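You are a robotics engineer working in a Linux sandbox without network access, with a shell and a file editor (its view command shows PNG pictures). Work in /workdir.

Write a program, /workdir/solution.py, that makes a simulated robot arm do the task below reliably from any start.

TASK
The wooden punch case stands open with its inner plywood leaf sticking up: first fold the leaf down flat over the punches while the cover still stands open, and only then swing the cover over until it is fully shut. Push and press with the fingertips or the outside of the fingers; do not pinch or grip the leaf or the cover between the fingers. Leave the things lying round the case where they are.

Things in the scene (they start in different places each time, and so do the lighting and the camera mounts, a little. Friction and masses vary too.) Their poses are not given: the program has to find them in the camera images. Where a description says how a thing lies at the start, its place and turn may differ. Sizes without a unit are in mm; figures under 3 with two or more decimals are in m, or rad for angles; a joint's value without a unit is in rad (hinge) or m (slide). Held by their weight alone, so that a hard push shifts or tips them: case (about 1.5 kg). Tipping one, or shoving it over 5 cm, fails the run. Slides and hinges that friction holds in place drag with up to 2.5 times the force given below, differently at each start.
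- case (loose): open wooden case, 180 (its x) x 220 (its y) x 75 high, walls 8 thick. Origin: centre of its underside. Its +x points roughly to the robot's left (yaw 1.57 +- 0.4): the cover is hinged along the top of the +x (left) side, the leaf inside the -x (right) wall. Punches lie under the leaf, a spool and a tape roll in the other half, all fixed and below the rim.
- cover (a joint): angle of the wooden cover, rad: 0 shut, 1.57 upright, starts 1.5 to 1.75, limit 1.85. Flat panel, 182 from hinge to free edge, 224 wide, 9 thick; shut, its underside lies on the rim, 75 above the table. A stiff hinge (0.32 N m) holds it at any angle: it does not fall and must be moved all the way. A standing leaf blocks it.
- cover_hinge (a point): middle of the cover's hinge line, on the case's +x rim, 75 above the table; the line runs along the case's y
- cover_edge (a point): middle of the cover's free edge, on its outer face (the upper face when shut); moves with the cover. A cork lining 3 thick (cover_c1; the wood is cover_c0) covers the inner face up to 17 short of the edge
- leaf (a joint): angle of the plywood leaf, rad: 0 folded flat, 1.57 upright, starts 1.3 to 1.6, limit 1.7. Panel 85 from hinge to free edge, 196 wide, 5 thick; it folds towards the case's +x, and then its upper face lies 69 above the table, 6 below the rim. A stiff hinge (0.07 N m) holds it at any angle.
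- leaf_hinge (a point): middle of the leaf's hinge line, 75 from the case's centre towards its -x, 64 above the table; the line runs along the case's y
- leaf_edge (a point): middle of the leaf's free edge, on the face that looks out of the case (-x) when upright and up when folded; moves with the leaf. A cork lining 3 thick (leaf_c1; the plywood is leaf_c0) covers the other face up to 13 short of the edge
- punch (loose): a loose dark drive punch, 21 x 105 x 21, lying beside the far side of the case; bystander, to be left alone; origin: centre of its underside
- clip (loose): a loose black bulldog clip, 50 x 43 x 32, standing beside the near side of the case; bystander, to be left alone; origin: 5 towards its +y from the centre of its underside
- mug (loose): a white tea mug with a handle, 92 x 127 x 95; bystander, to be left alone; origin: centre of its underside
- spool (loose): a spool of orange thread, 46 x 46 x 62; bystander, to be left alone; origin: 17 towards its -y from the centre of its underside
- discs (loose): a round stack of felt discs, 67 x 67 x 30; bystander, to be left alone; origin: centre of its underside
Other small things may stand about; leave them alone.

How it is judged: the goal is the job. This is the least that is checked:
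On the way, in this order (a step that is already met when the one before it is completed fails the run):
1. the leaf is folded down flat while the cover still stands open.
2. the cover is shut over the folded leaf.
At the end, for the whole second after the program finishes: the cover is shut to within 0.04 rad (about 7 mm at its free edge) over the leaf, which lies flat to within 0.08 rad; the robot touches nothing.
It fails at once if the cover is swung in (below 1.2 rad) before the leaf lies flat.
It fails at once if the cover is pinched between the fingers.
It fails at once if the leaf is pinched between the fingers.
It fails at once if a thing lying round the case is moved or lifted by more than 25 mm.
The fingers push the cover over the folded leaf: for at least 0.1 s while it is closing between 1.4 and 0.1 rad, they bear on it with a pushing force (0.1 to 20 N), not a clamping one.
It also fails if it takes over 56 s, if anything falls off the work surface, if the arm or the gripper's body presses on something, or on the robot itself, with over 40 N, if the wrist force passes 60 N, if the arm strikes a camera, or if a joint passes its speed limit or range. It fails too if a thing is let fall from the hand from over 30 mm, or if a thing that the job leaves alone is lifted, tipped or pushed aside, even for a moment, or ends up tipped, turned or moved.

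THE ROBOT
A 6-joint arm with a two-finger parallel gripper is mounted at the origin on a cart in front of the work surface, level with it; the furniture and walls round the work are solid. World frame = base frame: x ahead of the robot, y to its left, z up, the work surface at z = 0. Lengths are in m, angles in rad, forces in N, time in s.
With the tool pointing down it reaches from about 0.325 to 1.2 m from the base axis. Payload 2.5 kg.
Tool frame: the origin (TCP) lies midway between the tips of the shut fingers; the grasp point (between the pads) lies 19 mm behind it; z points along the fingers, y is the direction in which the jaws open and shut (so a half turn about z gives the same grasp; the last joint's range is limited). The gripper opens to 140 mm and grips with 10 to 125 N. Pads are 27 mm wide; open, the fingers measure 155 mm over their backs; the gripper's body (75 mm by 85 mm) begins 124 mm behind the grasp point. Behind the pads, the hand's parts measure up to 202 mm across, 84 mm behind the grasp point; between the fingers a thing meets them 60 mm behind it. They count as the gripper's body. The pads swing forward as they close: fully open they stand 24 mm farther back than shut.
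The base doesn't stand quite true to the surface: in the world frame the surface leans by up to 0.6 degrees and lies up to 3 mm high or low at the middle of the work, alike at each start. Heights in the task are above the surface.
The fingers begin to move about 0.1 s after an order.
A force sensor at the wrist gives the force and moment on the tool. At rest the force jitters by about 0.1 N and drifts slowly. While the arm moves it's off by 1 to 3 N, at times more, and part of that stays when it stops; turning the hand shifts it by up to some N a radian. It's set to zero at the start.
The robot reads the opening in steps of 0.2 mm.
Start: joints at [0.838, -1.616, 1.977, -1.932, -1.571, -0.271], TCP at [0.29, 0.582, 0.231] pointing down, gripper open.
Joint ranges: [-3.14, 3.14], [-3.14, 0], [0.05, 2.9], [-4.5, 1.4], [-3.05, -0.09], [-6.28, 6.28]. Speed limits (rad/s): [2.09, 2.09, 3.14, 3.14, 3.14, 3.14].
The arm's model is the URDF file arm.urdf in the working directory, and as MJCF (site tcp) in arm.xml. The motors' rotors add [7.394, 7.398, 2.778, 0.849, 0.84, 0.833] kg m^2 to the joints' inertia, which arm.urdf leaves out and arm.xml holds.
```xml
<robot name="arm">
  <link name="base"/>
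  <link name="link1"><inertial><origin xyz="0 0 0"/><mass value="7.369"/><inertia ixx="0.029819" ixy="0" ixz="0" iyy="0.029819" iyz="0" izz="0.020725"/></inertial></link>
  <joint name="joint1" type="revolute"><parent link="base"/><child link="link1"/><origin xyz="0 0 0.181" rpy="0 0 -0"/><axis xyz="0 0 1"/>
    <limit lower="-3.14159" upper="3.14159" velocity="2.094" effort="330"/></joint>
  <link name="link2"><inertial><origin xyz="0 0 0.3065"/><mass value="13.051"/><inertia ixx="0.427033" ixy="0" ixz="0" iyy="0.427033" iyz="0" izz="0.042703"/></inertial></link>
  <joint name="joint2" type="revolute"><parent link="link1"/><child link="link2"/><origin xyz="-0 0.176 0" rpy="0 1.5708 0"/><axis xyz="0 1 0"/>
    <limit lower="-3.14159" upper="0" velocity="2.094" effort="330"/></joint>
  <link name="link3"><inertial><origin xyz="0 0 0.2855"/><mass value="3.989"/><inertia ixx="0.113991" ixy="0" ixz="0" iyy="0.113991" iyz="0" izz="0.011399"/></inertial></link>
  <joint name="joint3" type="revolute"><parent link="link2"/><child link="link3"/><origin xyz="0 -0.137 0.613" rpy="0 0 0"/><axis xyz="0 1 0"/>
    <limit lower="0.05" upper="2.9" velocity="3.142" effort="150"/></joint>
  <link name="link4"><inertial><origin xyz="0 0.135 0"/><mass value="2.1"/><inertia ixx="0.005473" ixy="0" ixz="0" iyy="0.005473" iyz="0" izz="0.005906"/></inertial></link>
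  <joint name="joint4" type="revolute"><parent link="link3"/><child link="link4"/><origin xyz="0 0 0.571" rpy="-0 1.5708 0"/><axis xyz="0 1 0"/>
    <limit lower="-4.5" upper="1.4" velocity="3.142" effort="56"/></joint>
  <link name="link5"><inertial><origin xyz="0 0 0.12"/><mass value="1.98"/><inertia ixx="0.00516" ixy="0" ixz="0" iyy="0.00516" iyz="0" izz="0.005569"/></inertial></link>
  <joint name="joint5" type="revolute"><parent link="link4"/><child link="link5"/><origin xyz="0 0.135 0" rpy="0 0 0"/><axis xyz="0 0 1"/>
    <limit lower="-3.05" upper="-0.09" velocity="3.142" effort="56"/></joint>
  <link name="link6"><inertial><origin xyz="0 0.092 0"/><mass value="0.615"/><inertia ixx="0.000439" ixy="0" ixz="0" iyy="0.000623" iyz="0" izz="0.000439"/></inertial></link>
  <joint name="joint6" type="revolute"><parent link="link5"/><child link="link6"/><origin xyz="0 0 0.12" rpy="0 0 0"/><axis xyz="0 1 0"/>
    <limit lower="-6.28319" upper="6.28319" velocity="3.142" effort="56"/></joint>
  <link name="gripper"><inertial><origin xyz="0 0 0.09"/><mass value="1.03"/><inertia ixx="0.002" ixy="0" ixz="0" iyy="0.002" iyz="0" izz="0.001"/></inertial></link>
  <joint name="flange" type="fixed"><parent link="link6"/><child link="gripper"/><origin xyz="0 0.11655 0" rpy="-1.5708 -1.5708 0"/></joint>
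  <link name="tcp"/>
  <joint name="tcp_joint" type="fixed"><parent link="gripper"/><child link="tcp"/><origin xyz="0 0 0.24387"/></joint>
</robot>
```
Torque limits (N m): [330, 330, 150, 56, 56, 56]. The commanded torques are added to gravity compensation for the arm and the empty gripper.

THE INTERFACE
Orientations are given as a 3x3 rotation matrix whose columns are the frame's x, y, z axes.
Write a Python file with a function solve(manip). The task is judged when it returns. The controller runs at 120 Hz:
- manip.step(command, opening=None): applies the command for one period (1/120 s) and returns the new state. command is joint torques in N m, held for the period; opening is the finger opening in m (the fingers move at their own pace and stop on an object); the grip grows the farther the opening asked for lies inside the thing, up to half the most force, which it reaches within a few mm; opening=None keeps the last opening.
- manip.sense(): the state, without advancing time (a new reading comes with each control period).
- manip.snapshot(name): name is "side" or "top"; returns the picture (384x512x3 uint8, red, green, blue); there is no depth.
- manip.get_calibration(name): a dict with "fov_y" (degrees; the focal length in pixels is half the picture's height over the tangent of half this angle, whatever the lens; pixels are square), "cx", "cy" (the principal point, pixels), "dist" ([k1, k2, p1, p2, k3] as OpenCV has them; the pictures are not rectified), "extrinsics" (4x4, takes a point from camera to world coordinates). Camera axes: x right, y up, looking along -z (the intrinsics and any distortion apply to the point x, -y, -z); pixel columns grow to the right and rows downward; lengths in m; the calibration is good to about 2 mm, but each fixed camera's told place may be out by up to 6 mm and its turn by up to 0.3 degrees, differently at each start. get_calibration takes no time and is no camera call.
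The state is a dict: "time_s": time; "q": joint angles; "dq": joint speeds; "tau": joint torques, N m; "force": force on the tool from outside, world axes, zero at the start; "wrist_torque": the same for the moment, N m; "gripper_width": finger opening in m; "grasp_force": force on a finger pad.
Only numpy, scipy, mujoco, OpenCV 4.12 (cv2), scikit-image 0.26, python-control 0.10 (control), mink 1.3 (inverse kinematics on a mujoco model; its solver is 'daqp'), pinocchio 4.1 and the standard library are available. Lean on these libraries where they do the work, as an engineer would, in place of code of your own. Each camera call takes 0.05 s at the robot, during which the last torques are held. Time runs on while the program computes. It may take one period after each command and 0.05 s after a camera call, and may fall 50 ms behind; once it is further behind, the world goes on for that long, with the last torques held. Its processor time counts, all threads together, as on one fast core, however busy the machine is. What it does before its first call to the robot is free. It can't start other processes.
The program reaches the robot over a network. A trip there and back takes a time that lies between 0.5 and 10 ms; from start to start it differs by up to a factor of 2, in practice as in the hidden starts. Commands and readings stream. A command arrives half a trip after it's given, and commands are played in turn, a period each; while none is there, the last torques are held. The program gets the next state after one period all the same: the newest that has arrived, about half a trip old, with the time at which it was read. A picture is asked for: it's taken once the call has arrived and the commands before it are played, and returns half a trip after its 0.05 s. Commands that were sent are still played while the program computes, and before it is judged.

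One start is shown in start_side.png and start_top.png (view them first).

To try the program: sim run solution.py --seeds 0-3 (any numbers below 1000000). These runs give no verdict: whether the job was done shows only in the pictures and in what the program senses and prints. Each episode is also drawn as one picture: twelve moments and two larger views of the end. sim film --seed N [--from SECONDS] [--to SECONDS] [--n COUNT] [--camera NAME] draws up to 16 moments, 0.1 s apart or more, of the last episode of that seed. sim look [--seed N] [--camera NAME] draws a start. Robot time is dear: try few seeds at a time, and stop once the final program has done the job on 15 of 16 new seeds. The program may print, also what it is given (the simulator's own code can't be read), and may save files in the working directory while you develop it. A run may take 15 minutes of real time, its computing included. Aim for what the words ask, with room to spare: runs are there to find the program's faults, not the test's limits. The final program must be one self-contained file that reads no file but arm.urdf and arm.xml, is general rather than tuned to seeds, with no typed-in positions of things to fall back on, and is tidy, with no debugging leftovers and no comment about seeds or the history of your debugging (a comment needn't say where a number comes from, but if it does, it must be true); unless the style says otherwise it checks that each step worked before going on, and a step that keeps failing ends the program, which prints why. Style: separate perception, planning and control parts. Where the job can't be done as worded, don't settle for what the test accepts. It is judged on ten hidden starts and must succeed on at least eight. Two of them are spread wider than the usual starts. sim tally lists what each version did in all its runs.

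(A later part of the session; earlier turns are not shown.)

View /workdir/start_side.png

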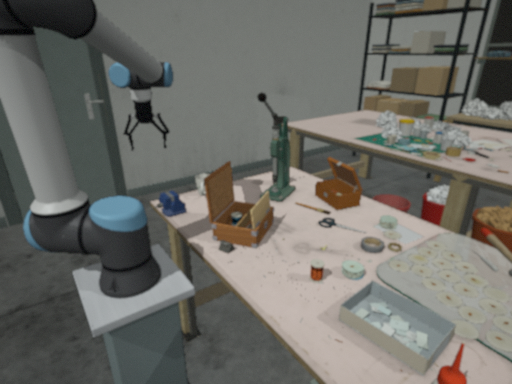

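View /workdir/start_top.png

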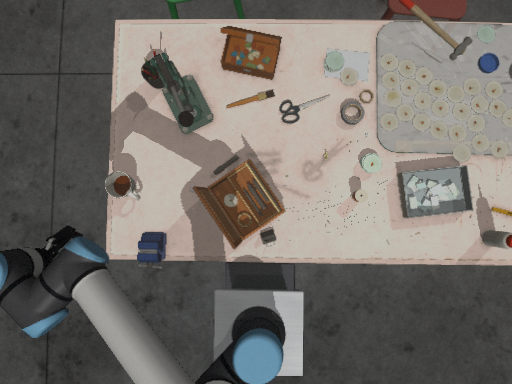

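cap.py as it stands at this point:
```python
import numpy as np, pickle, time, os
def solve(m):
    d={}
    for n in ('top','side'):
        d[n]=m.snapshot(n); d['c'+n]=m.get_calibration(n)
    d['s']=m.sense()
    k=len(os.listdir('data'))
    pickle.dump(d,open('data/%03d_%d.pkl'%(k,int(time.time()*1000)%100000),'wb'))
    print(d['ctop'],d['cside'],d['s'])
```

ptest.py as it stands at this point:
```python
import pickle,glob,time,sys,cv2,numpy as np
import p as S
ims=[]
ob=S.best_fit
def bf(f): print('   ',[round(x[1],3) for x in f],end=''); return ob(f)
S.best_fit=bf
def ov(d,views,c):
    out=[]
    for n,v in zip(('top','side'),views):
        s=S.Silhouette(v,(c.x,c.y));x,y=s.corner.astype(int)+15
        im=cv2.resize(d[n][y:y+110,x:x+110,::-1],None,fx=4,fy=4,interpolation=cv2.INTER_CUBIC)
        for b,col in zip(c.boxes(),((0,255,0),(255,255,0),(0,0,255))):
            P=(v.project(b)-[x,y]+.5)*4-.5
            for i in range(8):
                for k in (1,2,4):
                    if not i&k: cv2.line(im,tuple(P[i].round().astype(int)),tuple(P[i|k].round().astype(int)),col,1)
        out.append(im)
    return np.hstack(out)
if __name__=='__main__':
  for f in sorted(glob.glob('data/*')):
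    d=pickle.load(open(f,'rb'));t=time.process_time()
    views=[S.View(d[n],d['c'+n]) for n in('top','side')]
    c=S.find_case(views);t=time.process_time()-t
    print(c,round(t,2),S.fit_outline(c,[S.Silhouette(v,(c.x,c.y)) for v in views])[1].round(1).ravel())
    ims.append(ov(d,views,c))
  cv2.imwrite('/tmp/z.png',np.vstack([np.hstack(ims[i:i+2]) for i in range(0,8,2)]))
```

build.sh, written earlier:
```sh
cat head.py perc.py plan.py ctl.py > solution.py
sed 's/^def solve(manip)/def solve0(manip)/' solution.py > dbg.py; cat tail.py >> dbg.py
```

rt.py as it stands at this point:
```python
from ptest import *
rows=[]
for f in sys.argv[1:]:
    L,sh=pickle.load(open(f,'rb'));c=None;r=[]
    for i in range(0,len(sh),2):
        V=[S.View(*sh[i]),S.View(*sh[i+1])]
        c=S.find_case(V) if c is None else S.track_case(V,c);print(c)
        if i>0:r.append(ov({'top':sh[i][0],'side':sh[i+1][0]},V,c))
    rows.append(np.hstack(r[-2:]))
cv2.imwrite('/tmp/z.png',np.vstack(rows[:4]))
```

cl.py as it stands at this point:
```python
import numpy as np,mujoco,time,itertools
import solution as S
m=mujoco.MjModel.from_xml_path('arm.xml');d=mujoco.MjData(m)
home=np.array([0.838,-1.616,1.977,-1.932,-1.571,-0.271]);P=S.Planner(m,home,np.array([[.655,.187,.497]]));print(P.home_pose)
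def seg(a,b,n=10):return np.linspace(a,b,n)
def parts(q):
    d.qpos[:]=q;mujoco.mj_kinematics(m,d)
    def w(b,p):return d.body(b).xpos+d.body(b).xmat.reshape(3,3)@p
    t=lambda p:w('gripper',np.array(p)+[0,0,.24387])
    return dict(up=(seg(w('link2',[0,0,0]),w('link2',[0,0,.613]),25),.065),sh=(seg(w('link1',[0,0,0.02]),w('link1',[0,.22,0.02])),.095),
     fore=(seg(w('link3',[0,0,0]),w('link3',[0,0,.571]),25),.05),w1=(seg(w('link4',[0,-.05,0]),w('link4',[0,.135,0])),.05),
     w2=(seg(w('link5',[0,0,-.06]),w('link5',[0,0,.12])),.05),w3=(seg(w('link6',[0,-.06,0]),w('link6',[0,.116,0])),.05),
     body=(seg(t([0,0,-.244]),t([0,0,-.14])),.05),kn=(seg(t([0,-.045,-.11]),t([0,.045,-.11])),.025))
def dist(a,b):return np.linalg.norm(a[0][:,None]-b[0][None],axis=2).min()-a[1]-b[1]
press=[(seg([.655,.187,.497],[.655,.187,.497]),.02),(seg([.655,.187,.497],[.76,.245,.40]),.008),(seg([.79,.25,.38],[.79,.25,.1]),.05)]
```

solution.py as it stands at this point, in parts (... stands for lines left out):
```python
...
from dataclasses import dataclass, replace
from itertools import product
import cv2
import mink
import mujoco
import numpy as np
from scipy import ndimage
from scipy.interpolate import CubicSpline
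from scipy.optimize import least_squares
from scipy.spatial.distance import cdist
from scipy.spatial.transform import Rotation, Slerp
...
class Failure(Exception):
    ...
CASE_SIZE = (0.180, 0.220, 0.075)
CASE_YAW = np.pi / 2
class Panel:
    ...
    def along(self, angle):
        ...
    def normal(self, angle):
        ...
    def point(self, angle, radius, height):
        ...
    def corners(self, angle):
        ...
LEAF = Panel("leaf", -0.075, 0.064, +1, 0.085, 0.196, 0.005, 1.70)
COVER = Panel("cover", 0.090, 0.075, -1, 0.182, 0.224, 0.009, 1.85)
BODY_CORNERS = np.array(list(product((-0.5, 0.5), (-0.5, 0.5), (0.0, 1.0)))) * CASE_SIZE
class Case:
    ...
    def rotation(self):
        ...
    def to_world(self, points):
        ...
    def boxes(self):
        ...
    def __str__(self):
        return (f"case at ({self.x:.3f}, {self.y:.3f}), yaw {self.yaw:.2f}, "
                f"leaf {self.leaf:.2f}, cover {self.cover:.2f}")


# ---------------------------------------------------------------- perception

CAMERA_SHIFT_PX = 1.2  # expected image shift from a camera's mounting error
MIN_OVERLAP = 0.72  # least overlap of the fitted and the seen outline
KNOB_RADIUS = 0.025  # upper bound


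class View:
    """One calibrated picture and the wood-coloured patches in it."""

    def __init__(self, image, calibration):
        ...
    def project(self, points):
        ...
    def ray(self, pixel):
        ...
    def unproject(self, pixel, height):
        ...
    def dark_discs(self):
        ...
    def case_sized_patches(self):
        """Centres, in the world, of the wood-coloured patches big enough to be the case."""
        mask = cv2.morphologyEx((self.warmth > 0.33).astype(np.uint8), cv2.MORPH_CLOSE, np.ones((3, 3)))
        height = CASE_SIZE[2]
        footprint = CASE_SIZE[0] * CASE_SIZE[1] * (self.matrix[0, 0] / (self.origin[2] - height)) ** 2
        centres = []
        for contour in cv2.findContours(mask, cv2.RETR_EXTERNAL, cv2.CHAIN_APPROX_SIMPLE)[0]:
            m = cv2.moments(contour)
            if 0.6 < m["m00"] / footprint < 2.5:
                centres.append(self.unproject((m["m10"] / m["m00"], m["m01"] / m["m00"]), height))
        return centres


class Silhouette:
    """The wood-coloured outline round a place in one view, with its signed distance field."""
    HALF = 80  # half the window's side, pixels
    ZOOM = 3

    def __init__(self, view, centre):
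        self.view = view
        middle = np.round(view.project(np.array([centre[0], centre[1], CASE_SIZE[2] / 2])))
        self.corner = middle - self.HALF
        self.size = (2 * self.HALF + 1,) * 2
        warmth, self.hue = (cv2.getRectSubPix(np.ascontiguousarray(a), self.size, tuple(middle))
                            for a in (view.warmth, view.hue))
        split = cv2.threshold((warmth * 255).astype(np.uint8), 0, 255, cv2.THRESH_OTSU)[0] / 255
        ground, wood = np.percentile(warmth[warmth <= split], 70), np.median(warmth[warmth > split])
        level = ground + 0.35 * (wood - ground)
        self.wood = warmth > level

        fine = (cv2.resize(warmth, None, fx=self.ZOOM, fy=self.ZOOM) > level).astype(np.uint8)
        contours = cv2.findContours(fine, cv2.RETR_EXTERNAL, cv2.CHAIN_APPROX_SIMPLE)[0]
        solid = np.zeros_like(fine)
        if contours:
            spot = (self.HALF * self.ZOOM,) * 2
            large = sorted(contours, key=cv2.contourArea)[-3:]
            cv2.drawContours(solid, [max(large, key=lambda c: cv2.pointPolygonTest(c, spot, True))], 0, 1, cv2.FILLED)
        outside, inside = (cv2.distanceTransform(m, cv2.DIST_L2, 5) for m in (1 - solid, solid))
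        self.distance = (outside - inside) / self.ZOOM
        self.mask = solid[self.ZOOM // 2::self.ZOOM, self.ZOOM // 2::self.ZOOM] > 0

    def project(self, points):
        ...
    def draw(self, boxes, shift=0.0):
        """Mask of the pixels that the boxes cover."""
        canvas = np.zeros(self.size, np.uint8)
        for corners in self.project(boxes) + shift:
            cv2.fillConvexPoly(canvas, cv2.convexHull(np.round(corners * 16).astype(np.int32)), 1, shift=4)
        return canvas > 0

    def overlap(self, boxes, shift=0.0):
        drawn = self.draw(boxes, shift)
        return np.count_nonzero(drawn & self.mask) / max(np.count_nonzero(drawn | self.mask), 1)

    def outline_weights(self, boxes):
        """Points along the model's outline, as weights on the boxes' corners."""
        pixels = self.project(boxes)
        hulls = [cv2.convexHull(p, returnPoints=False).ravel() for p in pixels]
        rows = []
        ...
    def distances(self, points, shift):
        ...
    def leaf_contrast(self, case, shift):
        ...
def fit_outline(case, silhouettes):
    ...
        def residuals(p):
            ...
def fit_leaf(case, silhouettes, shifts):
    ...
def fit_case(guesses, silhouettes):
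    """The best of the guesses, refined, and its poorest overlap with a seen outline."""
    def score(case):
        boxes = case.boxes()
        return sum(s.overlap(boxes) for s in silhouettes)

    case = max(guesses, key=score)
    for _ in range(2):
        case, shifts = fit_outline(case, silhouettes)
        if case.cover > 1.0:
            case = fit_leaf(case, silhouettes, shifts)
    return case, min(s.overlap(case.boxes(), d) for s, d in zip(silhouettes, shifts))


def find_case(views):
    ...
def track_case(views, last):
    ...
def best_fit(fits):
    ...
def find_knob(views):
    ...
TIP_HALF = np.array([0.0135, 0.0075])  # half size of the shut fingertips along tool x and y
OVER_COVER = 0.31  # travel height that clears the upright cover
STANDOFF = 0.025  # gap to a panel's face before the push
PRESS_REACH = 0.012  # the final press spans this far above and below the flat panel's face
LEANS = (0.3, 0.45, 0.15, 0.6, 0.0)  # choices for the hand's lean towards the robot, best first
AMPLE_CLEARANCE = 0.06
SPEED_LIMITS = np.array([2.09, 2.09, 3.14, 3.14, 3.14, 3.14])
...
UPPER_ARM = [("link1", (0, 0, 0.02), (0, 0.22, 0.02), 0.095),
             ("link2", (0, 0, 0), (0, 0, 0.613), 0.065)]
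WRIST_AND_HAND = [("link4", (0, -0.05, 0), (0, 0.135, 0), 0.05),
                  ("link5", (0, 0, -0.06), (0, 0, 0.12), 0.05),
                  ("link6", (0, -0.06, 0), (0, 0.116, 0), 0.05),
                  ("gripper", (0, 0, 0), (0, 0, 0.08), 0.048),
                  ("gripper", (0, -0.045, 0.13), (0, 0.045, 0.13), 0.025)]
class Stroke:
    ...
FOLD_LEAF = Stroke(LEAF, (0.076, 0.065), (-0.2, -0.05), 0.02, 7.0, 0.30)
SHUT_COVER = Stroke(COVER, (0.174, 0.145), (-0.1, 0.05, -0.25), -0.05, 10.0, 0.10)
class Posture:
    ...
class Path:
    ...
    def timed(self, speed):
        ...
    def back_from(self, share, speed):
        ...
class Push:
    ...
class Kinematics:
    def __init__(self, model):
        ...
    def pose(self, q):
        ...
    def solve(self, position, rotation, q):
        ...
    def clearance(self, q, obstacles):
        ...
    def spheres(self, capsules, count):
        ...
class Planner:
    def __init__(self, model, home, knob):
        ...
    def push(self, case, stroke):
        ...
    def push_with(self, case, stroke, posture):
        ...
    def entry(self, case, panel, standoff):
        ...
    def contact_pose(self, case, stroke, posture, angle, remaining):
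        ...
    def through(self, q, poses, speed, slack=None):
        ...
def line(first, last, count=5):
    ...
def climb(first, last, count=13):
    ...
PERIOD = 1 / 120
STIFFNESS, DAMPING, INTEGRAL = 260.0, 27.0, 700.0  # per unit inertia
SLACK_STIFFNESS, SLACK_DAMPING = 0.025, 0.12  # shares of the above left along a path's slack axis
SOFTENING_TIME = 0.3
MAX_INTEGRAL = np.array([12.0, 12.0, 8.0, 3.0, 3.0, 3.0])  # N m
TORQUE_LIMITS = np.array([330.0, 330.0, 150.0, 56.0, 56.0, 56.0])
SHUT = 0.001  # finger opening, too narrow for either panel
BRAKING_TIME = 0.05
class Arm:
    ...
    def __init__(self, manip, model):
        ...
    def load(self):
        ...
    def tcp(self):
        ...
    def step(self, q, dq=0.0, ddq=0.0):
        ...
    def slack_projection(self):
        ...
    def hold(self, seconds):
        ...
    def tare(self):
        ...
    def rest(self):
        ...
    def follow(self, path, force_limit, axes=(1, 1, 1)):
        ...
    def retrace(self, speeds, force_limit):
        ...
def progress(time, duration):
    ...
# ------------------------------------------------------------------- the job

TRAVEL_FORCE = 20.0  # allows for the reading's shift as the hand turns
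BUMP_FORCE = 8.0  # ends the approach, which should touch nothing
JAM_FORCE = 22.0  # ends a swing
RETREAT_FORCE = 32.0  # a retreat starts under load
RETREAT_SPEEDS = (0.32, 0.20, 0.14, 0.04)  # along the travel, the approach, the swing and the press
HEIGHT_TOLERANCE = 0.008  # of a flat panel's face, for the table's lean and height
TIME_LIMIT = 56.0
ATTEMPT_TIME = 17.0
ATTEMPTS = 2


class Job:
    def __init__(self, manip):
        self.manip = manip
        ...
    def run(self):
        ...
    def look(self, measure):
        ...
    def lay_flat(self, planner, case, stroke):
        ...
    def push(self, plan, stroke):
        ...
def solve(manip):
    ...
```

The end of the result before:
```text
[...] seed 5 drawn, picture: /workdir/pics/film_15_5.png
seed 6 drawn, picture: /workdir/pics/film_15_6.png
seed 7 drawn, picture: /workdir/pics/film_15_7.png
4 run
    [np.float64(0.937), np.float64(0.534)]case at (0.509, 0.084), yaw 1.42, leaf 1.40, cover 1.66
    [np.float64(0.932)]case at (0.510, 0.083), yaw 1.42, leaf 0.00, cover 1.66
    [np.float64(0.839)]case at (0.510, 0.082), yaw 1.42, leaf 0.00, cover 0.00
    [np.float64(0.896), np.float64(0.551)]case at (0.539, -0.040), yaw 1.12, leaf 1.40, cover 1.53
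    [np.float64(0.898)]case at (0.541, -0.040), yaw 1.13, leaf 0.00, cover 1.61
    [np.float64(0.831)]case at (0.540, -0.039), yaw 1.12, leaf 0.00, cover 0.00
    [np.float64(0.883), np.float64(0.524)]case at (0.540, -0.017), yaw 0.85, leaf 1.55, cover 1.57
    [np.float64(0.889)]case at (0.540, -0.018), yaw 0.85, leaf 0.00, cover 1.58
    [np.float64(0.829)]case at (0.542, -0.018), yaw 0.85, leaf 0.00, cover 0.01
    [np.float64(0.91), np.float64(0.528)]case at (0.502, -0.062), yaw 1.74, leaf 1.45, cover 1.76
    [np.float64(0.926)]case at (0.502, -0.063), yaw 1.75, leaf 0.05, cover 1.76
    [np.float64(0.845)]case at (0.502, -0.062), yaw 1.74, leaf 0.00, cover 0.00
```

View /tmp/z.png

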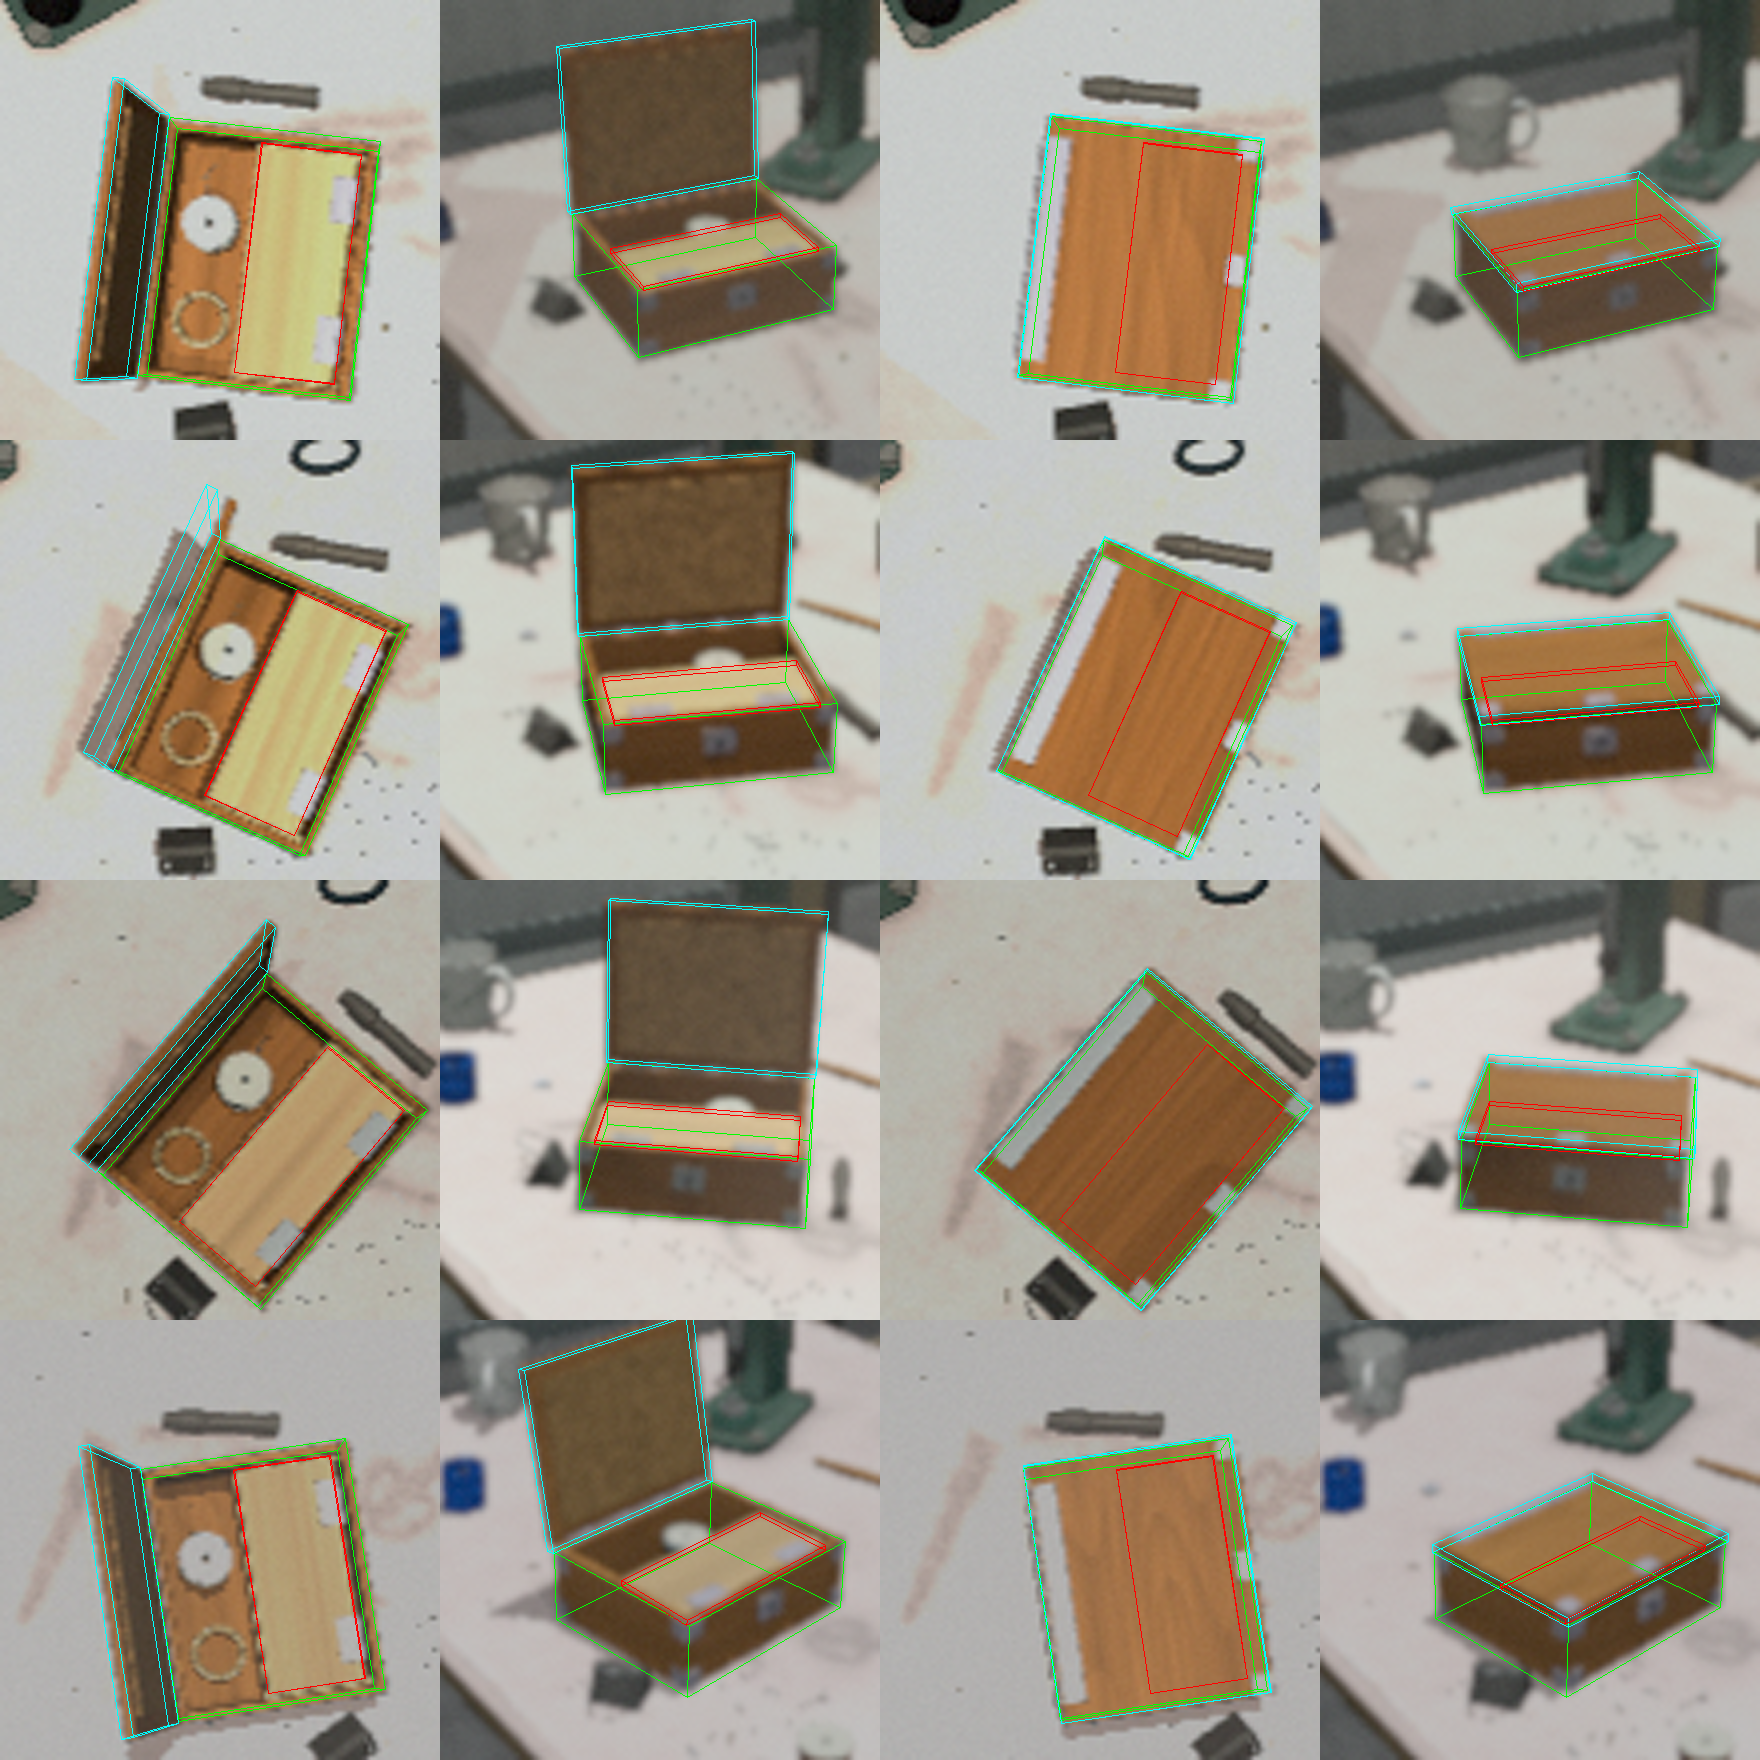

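```bash
cd /workdir; python - <<'E'
s=open('perc.py').read()
s=s.replace("""        level = ground + 0.35 * (wood - ground)
""","""        ground = max(ground, 0.25 * wood)  # an overexposed table shows its tint only in the shadows
        level = ground + 0.35 * (wood - ground)
""")
a=s.index("        mask = cv2.morphologyEx");b=s.index("class Silhouette")
s=s[:a]+'''        height = CASE_SIZE[2]
        footprint = CASE_SIZE[0] * CASE_SIZE[1] * (self.matrix[0, 0] / (self.origin[2] - height)) ** 2
        centres = []
        for level in (0.33, 0.42, 0.25):
            mask = cv2.morphologyEx((self.warmth > level).astype(np.uint8), cv2.MORPH_CLOSE, np.ones((3, 3)))
            for contour in cv2.findContours(mask, cv2.RETR_EXTERNAL, cv2.CHAIN_APPROX_SIMPLE)[0]:
                m = cv2.moments(contour)
                if 0.6 < m["m00"] / footprint < 2.5:
                    centre = self.unproject((m["m10"] / m["m00"], m["m01"] / m["m00"]), height)
                    if all(np.linalg.norm(centre - other) > 0.03 for other in centres):
                        centres.append(centre)
        return centres


'''+s[b:]
open('perc.py','w').write(s)
E
sed -i 's/HEIGHT_TOLERANCE = 0.008/HEIGHT_TOLERANCE = 0.007/; s/ATTEMPT_TIME = 17.0/ATTEMPT_TIME = 18.5/' ctl.py
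sh build.sh; cp solution.py p.py; python rt.py logs/*
sed -i '/print/d' cap.py; sim run cap.py --seeds 30-49 | tail -1
cat > pt2.py <<'E'
from ptest import *
ims=[]
for f in sorted(glob.glob('data/*')):
    d=pickle.load(open(f,'rb'));t=time.process_time()
    V=[S.View(d[n],d['c'+n]) for n in('top','side')]
    c=S.find_case(V);k=S.find_knob(V);t=time.process_time()-t
    print(c,round(t,2),k is not None and k.round(3));ims.append(cv2.resize(ov(d,V,c),None,fx=.57,fy=.57,interpolation=cv2.INTER_AREA))
ims=ims[8:]
cv2.imwrite('/tmp/z.png',np.vstack([np.hstack(ims[i:i+4]) for i in range(0,20,4)]))
E
python pt2.py | sed 's/np.float64//g'
```

View /tmp/z.png

```text
    [np.float64(0.928), np.float64(0.516)]case at (0.509, 0.085), yaw 1.42, leaf 1.40, cover 1.65
    [np.float64(0.929)]case at (0.510, 0.084), yaw 1.42, leaf 0.00, cover 1.65
    [np.float64(0.824)]case at (0.511, 0.083), yaw 1.42, leaf 0.00, cover 0.00
    [np.float64(0.889), np.float64(0.548)]case at (0.540, -0.039), yaw 1.12, leaf 1.40, cover 1.51
    [np.float64(0.889)]case at (0.541, -0.040), yaw 1.12, leaf 0.00, cover 1.52
    [np.float64(0.8)]case at (0.541, -0.039), yaw 1.12, leaf 0.00, cover 0.00
    [np.float64(0.885), np.float64(0.525)]case at (0.541, -0.017), yaw 0.85, leaf 1.55, cover 1.57
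    [np.float64(0.889)]case at (0.541, -0.017), yaw 0.85, leaf 0.00, cover 1.57
    [np.float64(0.819)]case at (0.542, -0.017), yaw 0.85, leaf 0.00, cover 0.00
    [np.float64(0.909), np.float64(0.544)]case at (0.503, -0.061), yaw 1.74, leaf 1.50, cover 1.75
    [np.float64(0.915)]case at (0.503, -0.062), yaw 1.75, leaf 0.00, cover 1.75
    [np.float64(0.829)]case at (0.502, -0.061), yaw 1.74, leaf 0.00, cover 0.00
20 run
    [(0.911), (0.558)]case at (0.539, -0.036), yaw 1.85, leaf 1.45, cover 1.58 0.37 [0.655 0.187 0.494]
    [(0.922), (0.546)]case at (0.455, 0.044), yaw 1.58, leaf 1.50, cover 1.65 0.37 [0.654 0.185 0.505]
    [(0.904), (0.522)]case at (0.437, -0.033), yaw 1.53, leaf 1.45, cover 1.52 0.38 [0.654 0.181 0.495]
    [(0.919), (0.525)]case at (0.552, 0.040), yaw 1.70, leaf 1.55, cover 1.71 0.36 [0.657 0.186 0.495]
    [(0.928), (0.514)]case at (0.509, 0.085), yaw 1.42, leaf 1.40, cover 1.65 0.35 [0.65  0.183 0.497]
    [(0.889), (0.55)]case at (0.540, -0.039), yaw 1.12, leaf 1.40, cover 1.51 0.38 [0.65  0.183 0.504]
    [(0.909), (0.565)]case at (0.503, -0.061), yaw 1.74, leaf 1.50, cover 1.75 0.37 [0.653 0.182 0.503]
    [(0.884), (0.526)]case at (0.541, -0.017), yaw 0.85, leaf 1.55, cover 1.57 0.37 [0.65  0.186 0.5  ]
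    [(0.934), (0.575)]case at (0.437, -0.057), yaw 1.56, leaf 1.55, cover 1.69 0.38 [0.648 0.18  0.5  ]
    [(0.943), (0.55)]case at (0.478, 0.028), yaw 1.11, leaf 1.65, cover 1.64 0.34 [0.656 0.192 0.5  ]
    [(0.925), (0.547)]case at (0.609, 0.066), yaw 1.31, leaf 1.40, cover 1.65 0.34 [0.655 0.185 0.495]
    [(0.919), (0.522)]case at (0.557, -0.053), yaw 1.79, leaf 1.30, cover 1.67 0.36 [0.657 0.188 0.494]
    [(0.91), (0.534)]case at (0.487, -0.120), yaw 1.89, leaf 1.25, cover 1.52 0.38 [0.654 0.186 0.492]
    [(0.928), (0.517)]case at (0.497, -0.031), yaw 1.71, leaf 1.45, cover 1.58 0.37 [0.656 0.186 0.499]
    [(0.923), (0.508)]case at (0.503, 0.034), yaw 1.46, leaf 1.45, cover 1.67 0.34 [0.649 0.181 0.501]
    [(0.928), (0.545)]case at (0.537, 0.011), yaw 1.72, leaf 1.50, cover 1.64 0.37 [0.651 0.178 0.498]
    [(0.922), (0.538)]case at (0.479, -0.145), yaw 1.33, leaf 1.30, cover 1.74 0.37 [0.659 0.185 0.502]
    [(0.919), (0.548)]case at (0.527, 0.009), yaw 1.07, leaf 1.55, cover 1.67 0.36 [0.648 0.173 0.507]
    [(0.918), (0.511)]case at (0.535, 0.078), yaw 2.24, leaf 1.40, cover 1.71 0.35 [0.651 0.183 0.5  ]
    [(0.887), (0.523)]case at (0.561, -0.049), yaw 1.15, leaf 1.55, cover 1.64 0.34 [0.656 0.183 0.496]
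    [(0.911), (0.548)]case at (0.548, -0.106), yaw 1.29, leaf 1.60, cover 1.52 0.37 [0.653 0.181 0.506]
    [(0.892), (0.575)]case at (0.594, -0.006), yaw 2.21, leaf 1.55, cover 1.63 0.36 [0.649 0.184 0.504]
    [(0.92), (0.55)]case at (0.559, -0.202), yaw 1.63, leaf 1.35, cover 1.64 0.36 [0.657 0.184 0.495]
    [(0.938), (0.522)]case at (0.547, -0.054), yaw 1.66, leaf 1.55, cover 1.54 0.35 [0.656 0.184 0.498]
    [(0.909), (0.489)]case at (0.608, 0.013), yaw 1.95, leaf 1.35, cover 1.73 0.35 [0.65  0.18  0.506]
    [(0.904), (0.521)]case at (0.483, 0.082), yaw 2.23, leaf 1.55, cover 1.67 0.36 [0.651 0.181 0.506]
    [(0.893), (0.578)]case at (0.564, -0.023), yaw 1.11, leaf 1.40, cover 1.74 0.36 [0.657 0.19  0.497]
    [(0.929), (0.55)]case at (0.453, 0.064), yaw 1.83, leaf 1.35, cover 1.66 0.37 [0.656 0.18  0.504]
```

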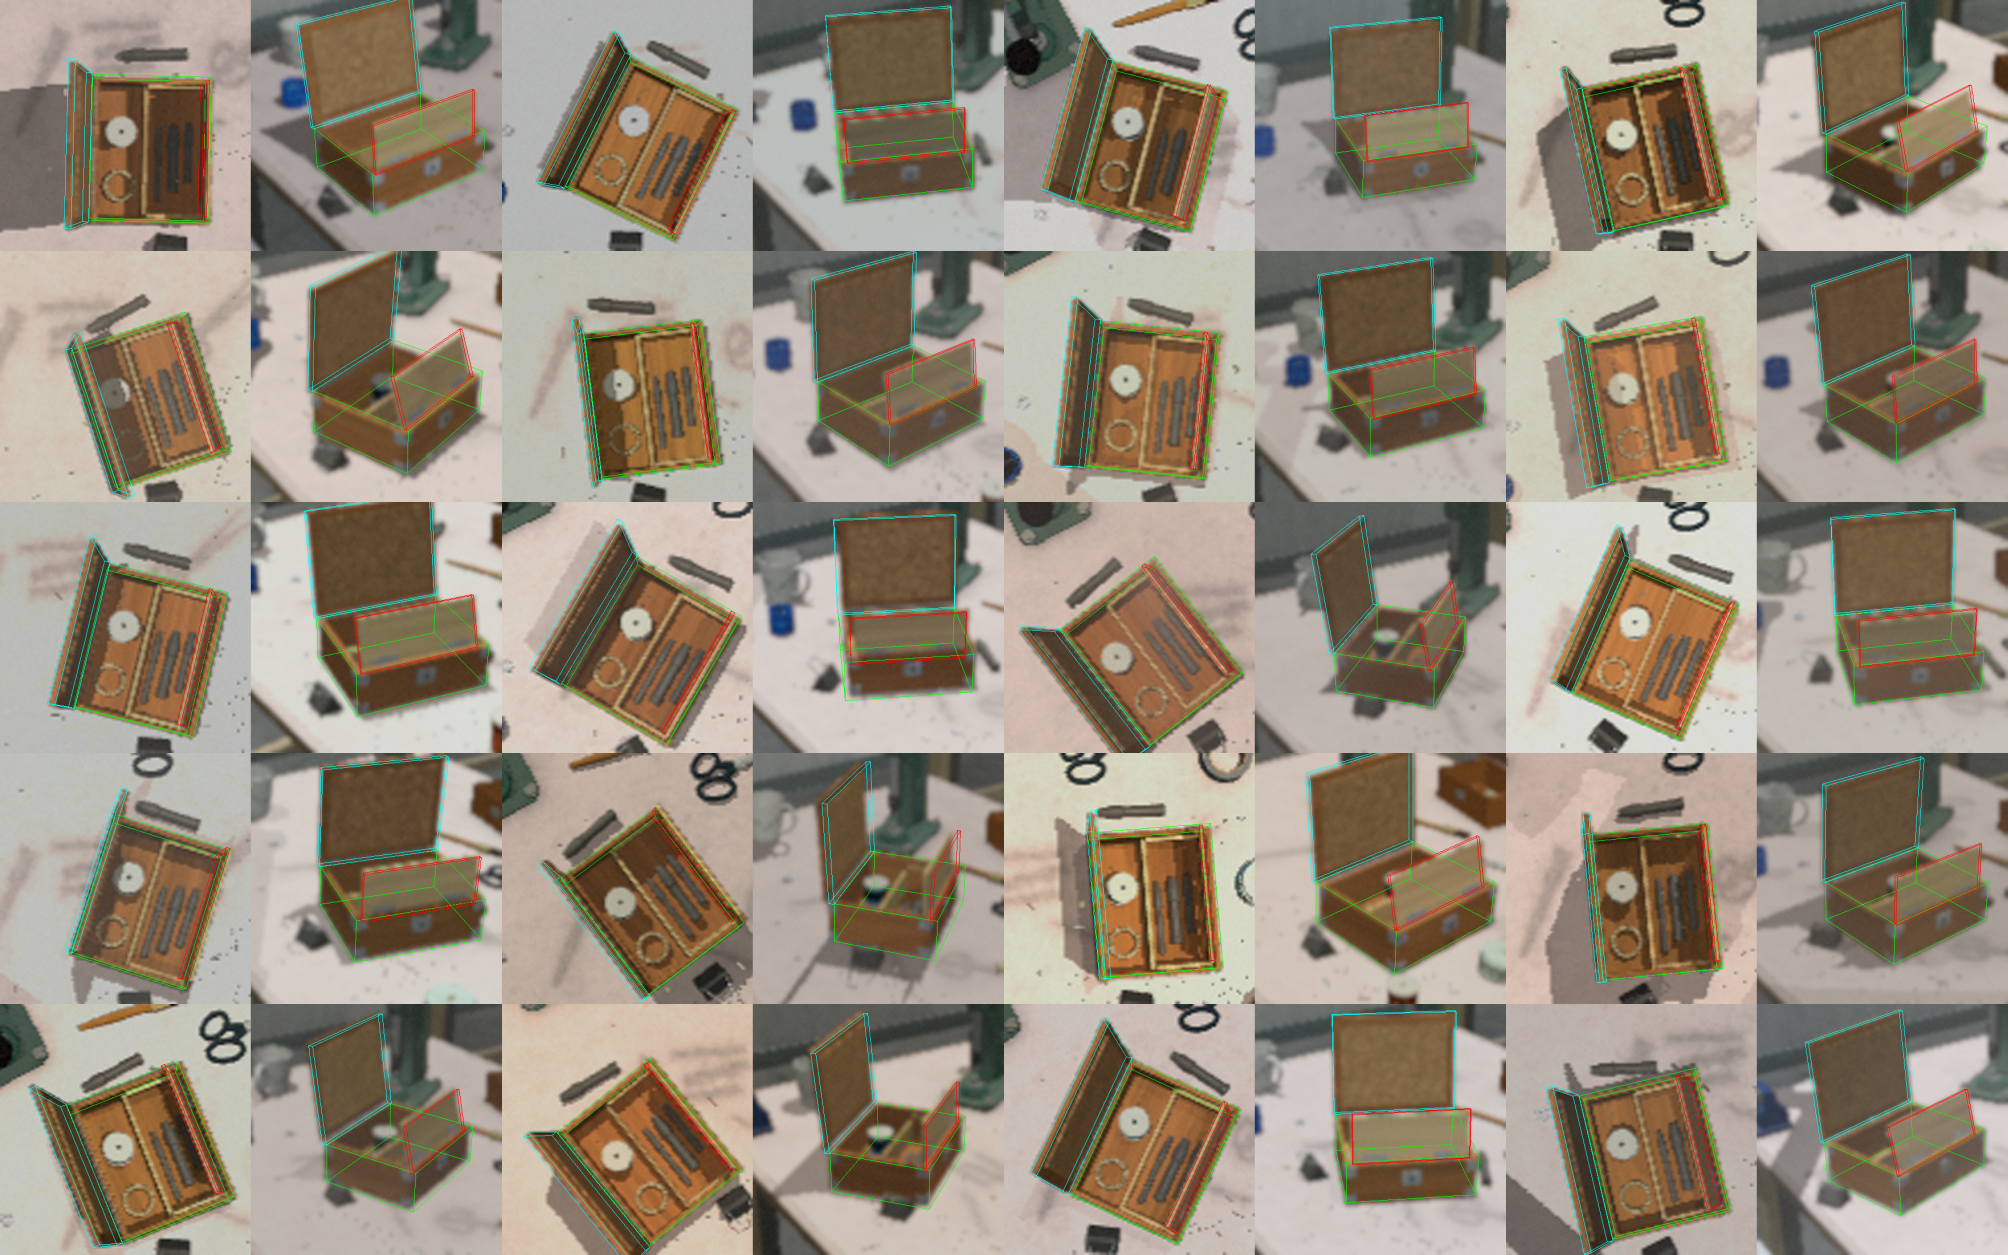

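```bash
cd /workdir; python - <<'E'
s=open('perc.py').read()
s=s.replace('''    def overlap(self, boxes, shift=0.0):
        drawn = self.draw(boxes, shift)
        return np.count_nonzero(drawn & self.mask) / max(np.count_nonzero(drawn | self.mask), 1)
''','''    def overlap(self, boxes, shift=0.0, margin=None):
        """Intersection over union; with a margin, wood farther than that from the boxes is ignored."""
        drawn, seen = self.draw(boxes, shift), self.mask
        if margin:
            seen = seen & ndimage.maximum_filter(drawn, 2 * margin + 1)
        return np.count_nonzero(drawn & seen) / max(np.count_nonzero(drawn | seen), 1)
''').replace("s.overlap(case.boxes(), d)","s.overlap(case.boxes(), d, margin=6)").replace("MIN_OVERLAP = 0.72","MIN_OVERLAP = 0.70")
open('perc.py','w').write(s)
E
sh build.sh; cp solution.py p.py
cat > pt3.py <<'E'
from ptest import *
import io,contextlib
for f in sorted(glob.glob('data/*'))[::2]:
    d=pickle.load(open(f,'rb'))
    V=[S.View(d[n],d['c'+n]) for n in('top','side')]
    c=S.find_case(V)
    im=d['side'].copy();P=V[1].project(c.boxes()[1]);u=P[np.argmax(P[:,0]-.3*P[:,1])].astype(int)
    cv2.rectangle(im,(int(u[0])-3,int(u[1])),(int(u[0])+40,int(u[1])+40),(90,50,25),-1)
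    e=S.find_case([V[0],S.View(im,d['cside'])])
    print(np.round(np.array(list(vars(e).values()))-list(vars(c).values()),3))
E
python pt3.py | sed 's/np.float64//g'
cat > c4.py <<'E'
from cl import *
P=S.Planner(m,home,np.array([.655,.187,.497]))
rng=np.random.default_rng(0);R=[]
for i in range(250):
    c=S.Case(rng.uniform(.39,.63),rng.uniform(-.23,.13),rng.uniform(.8,2.35),rng.uniform(1.5,1.8),1.5);r=[c.x,c.y,c.yaw,c.cover]
    cov=(c.to_world(np.array([S.COVER.point(c.cover,a,0.003)+[0,y,0] for a in np.linspace(0,.182,10) for y in np.linspace(-.112,.112,12)])),.006)
    try:
      for st in(S.FOLD_LEAF,S.SHUT_COVER):
        pl=P.push(c,st);ps=[pl.travel,pl.approach,pl.swing,pl.press];a=b=9
        for p in ps:
            for s in np.linspace(0,1,14):
                k=parts(p.curve(s));a=min(a,*[dist(k[n],o) for n in k for o in press])
                if st is S.FOLD_LEAF or p in ps[:2]:
                    b=min(b,*[dist(k[n],cov) for n in k])
        r+=[pl.clearance,a,b,sum(p.duration for p in ps)]
      R.append(r)
    except S.Failure as e: print(c,e)
R=np.array(R);np.set_printoptions(precision=3,suppress=True,linewidth=200);print(R.min(0),R.max(0));print(R[np.argsort(R[:,9])[:8]]);print(R[np.argsort(R[:,6])[:3]])
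E
sed -i 's/,np.array(\[\[.655,.187,.497\]\]))/,None)/' cl.py; sed -i 's/p in ps\[:2\]/p is ps[0] or p is ps[1]/' c4.py; python c4.py
```

```text
    [(0.921), (0.566)]    [(0.832), (0.548)][-0.     0.001  0.002 -0.027  0.   ]
    [(0.904), (0.522)]    [(0.856), (0.57)][-0.    -0.001 -0.005 -0.063  0.   ]
    [(0.928), (0.514)]    [(0.871), (0.561)][ 0.     0.    -0.002 -0.     0.   ]
    [(0.909), (0.572)]    [(0.838), (0.548)][ 0.    -0.002 -0.005  0.003  0.   ]
    [(0.934), (0.575)]    [(0.862), (0.563)][ 0.    -0.    -0.004 -0.002  0.   ]
    [(0.934), (0.547)]    [(0.869), (0.592)][ 0.    -0.     0.001 -0.     0.05 ]
    [(0.91), (0.534)]    [(0.835), (0.579)][ 0.    -0.    -0.011 -0.002  0.05 ]
    [(0.923), (0.508)]    [(0.862), (0.568)][-0.    -0.001 -0.003  0.001  0.   ]
    [(0.922), (0.572)]    [(0.889), (0.575)][ 0.002 -0.001 -0.003  0.     0.   ]
    [(0.918), (0.511)]    [(0.798), (0.565)][-0.035  0.009 -1.573 -0.14  -0.65 ]
    [(0.911), (0.563)]    [(0.87), (0.565)][ 0.    -0.001 -0.005 -0.     0.   ]
    [(0.923), (0.571)]    [(0.873), (0.569)][ 0.     0.    -0.002 -0.011  0.   ]
    [(0.915), (0.489)]    [(0.809), (0.486)][-0.    -0.002 -0.006  0.004  0.   ]
    [(0.923), (0.578)]    [(0.883), (0.576)][ 0.001 -0.    -0.001 -0.     0.   ]
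(array([0.28986283, 0.58207977, 0.23129264]), array([[ 4.45553703e-01,  8.95255168e-01,  2.86013072e-04],
       [ 8.95255203e-01, -4.45553724e-01,  8.04706133e-06],
       [ 1.34638363e-04,  2.52469293e-04, -9.99999959e-01]]))
[ 0.391 -0.23   0.806  1.5    0.062  0.068 -0.022  8.631  0.03   0.035  0.026  8.608] [ 0.629  0.128  2.349  1.799  0.192  0.278  0.082 12.957  0.214  0.295  0.067 13.095]
[[ 0.605 -0.02   0.862  1.713  0.144  0.14   0.074  9.116  0.03   0.035  0.027  9.89 ]
 [ 0.604 -0.046  1.038  1.568  0.168  0.174  0.056  9.385  0.061  0.066  0.037  9.444]
 [ 0.605  0.116  1.736  1.655  0.08   0.087  0.068  8.631  0.061  0.066  0.055  9.251]
 [ 0.49   0.069  0.815  1.61   0.075  0.202  0.063  9.636  0.063  0.066  0.057  9.154]
 [ 0.579 -0.03   1.145  1.667  0.173  0.178  0.069  9.481  0.063  0.066  0.05   9.61 ]
 [ 0.629 -0.104  1.065  1.618  0.164  0.168  0.064  9.576  0.062  0.067  0.035  9.763]
 [ 0.527  0.005  1.081  1.641  0.124  0.207  0.067  9.688  0.064  0.067  0.056  9.348]
 [ 0.549  0.008  0.931  1.675  0.118  0.177  0.07   9.405  0.065  0.068  0.039  9.567]]
[[ 0.391  0.03   1.849  1.697  0.062  0.225 -0.022 10.402  0.091  0.274  0.054 10.793]
 [ 0.393  0.027  1.911  1.694  0.067  0.219 -0.016 10.3    0.097  0.279  0.054 11.028]
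 [ 0.394  0.081  2.321  1.787  0.093  0.175  0.019  9.586  0.092  0.285  0.051 11.826]]
```

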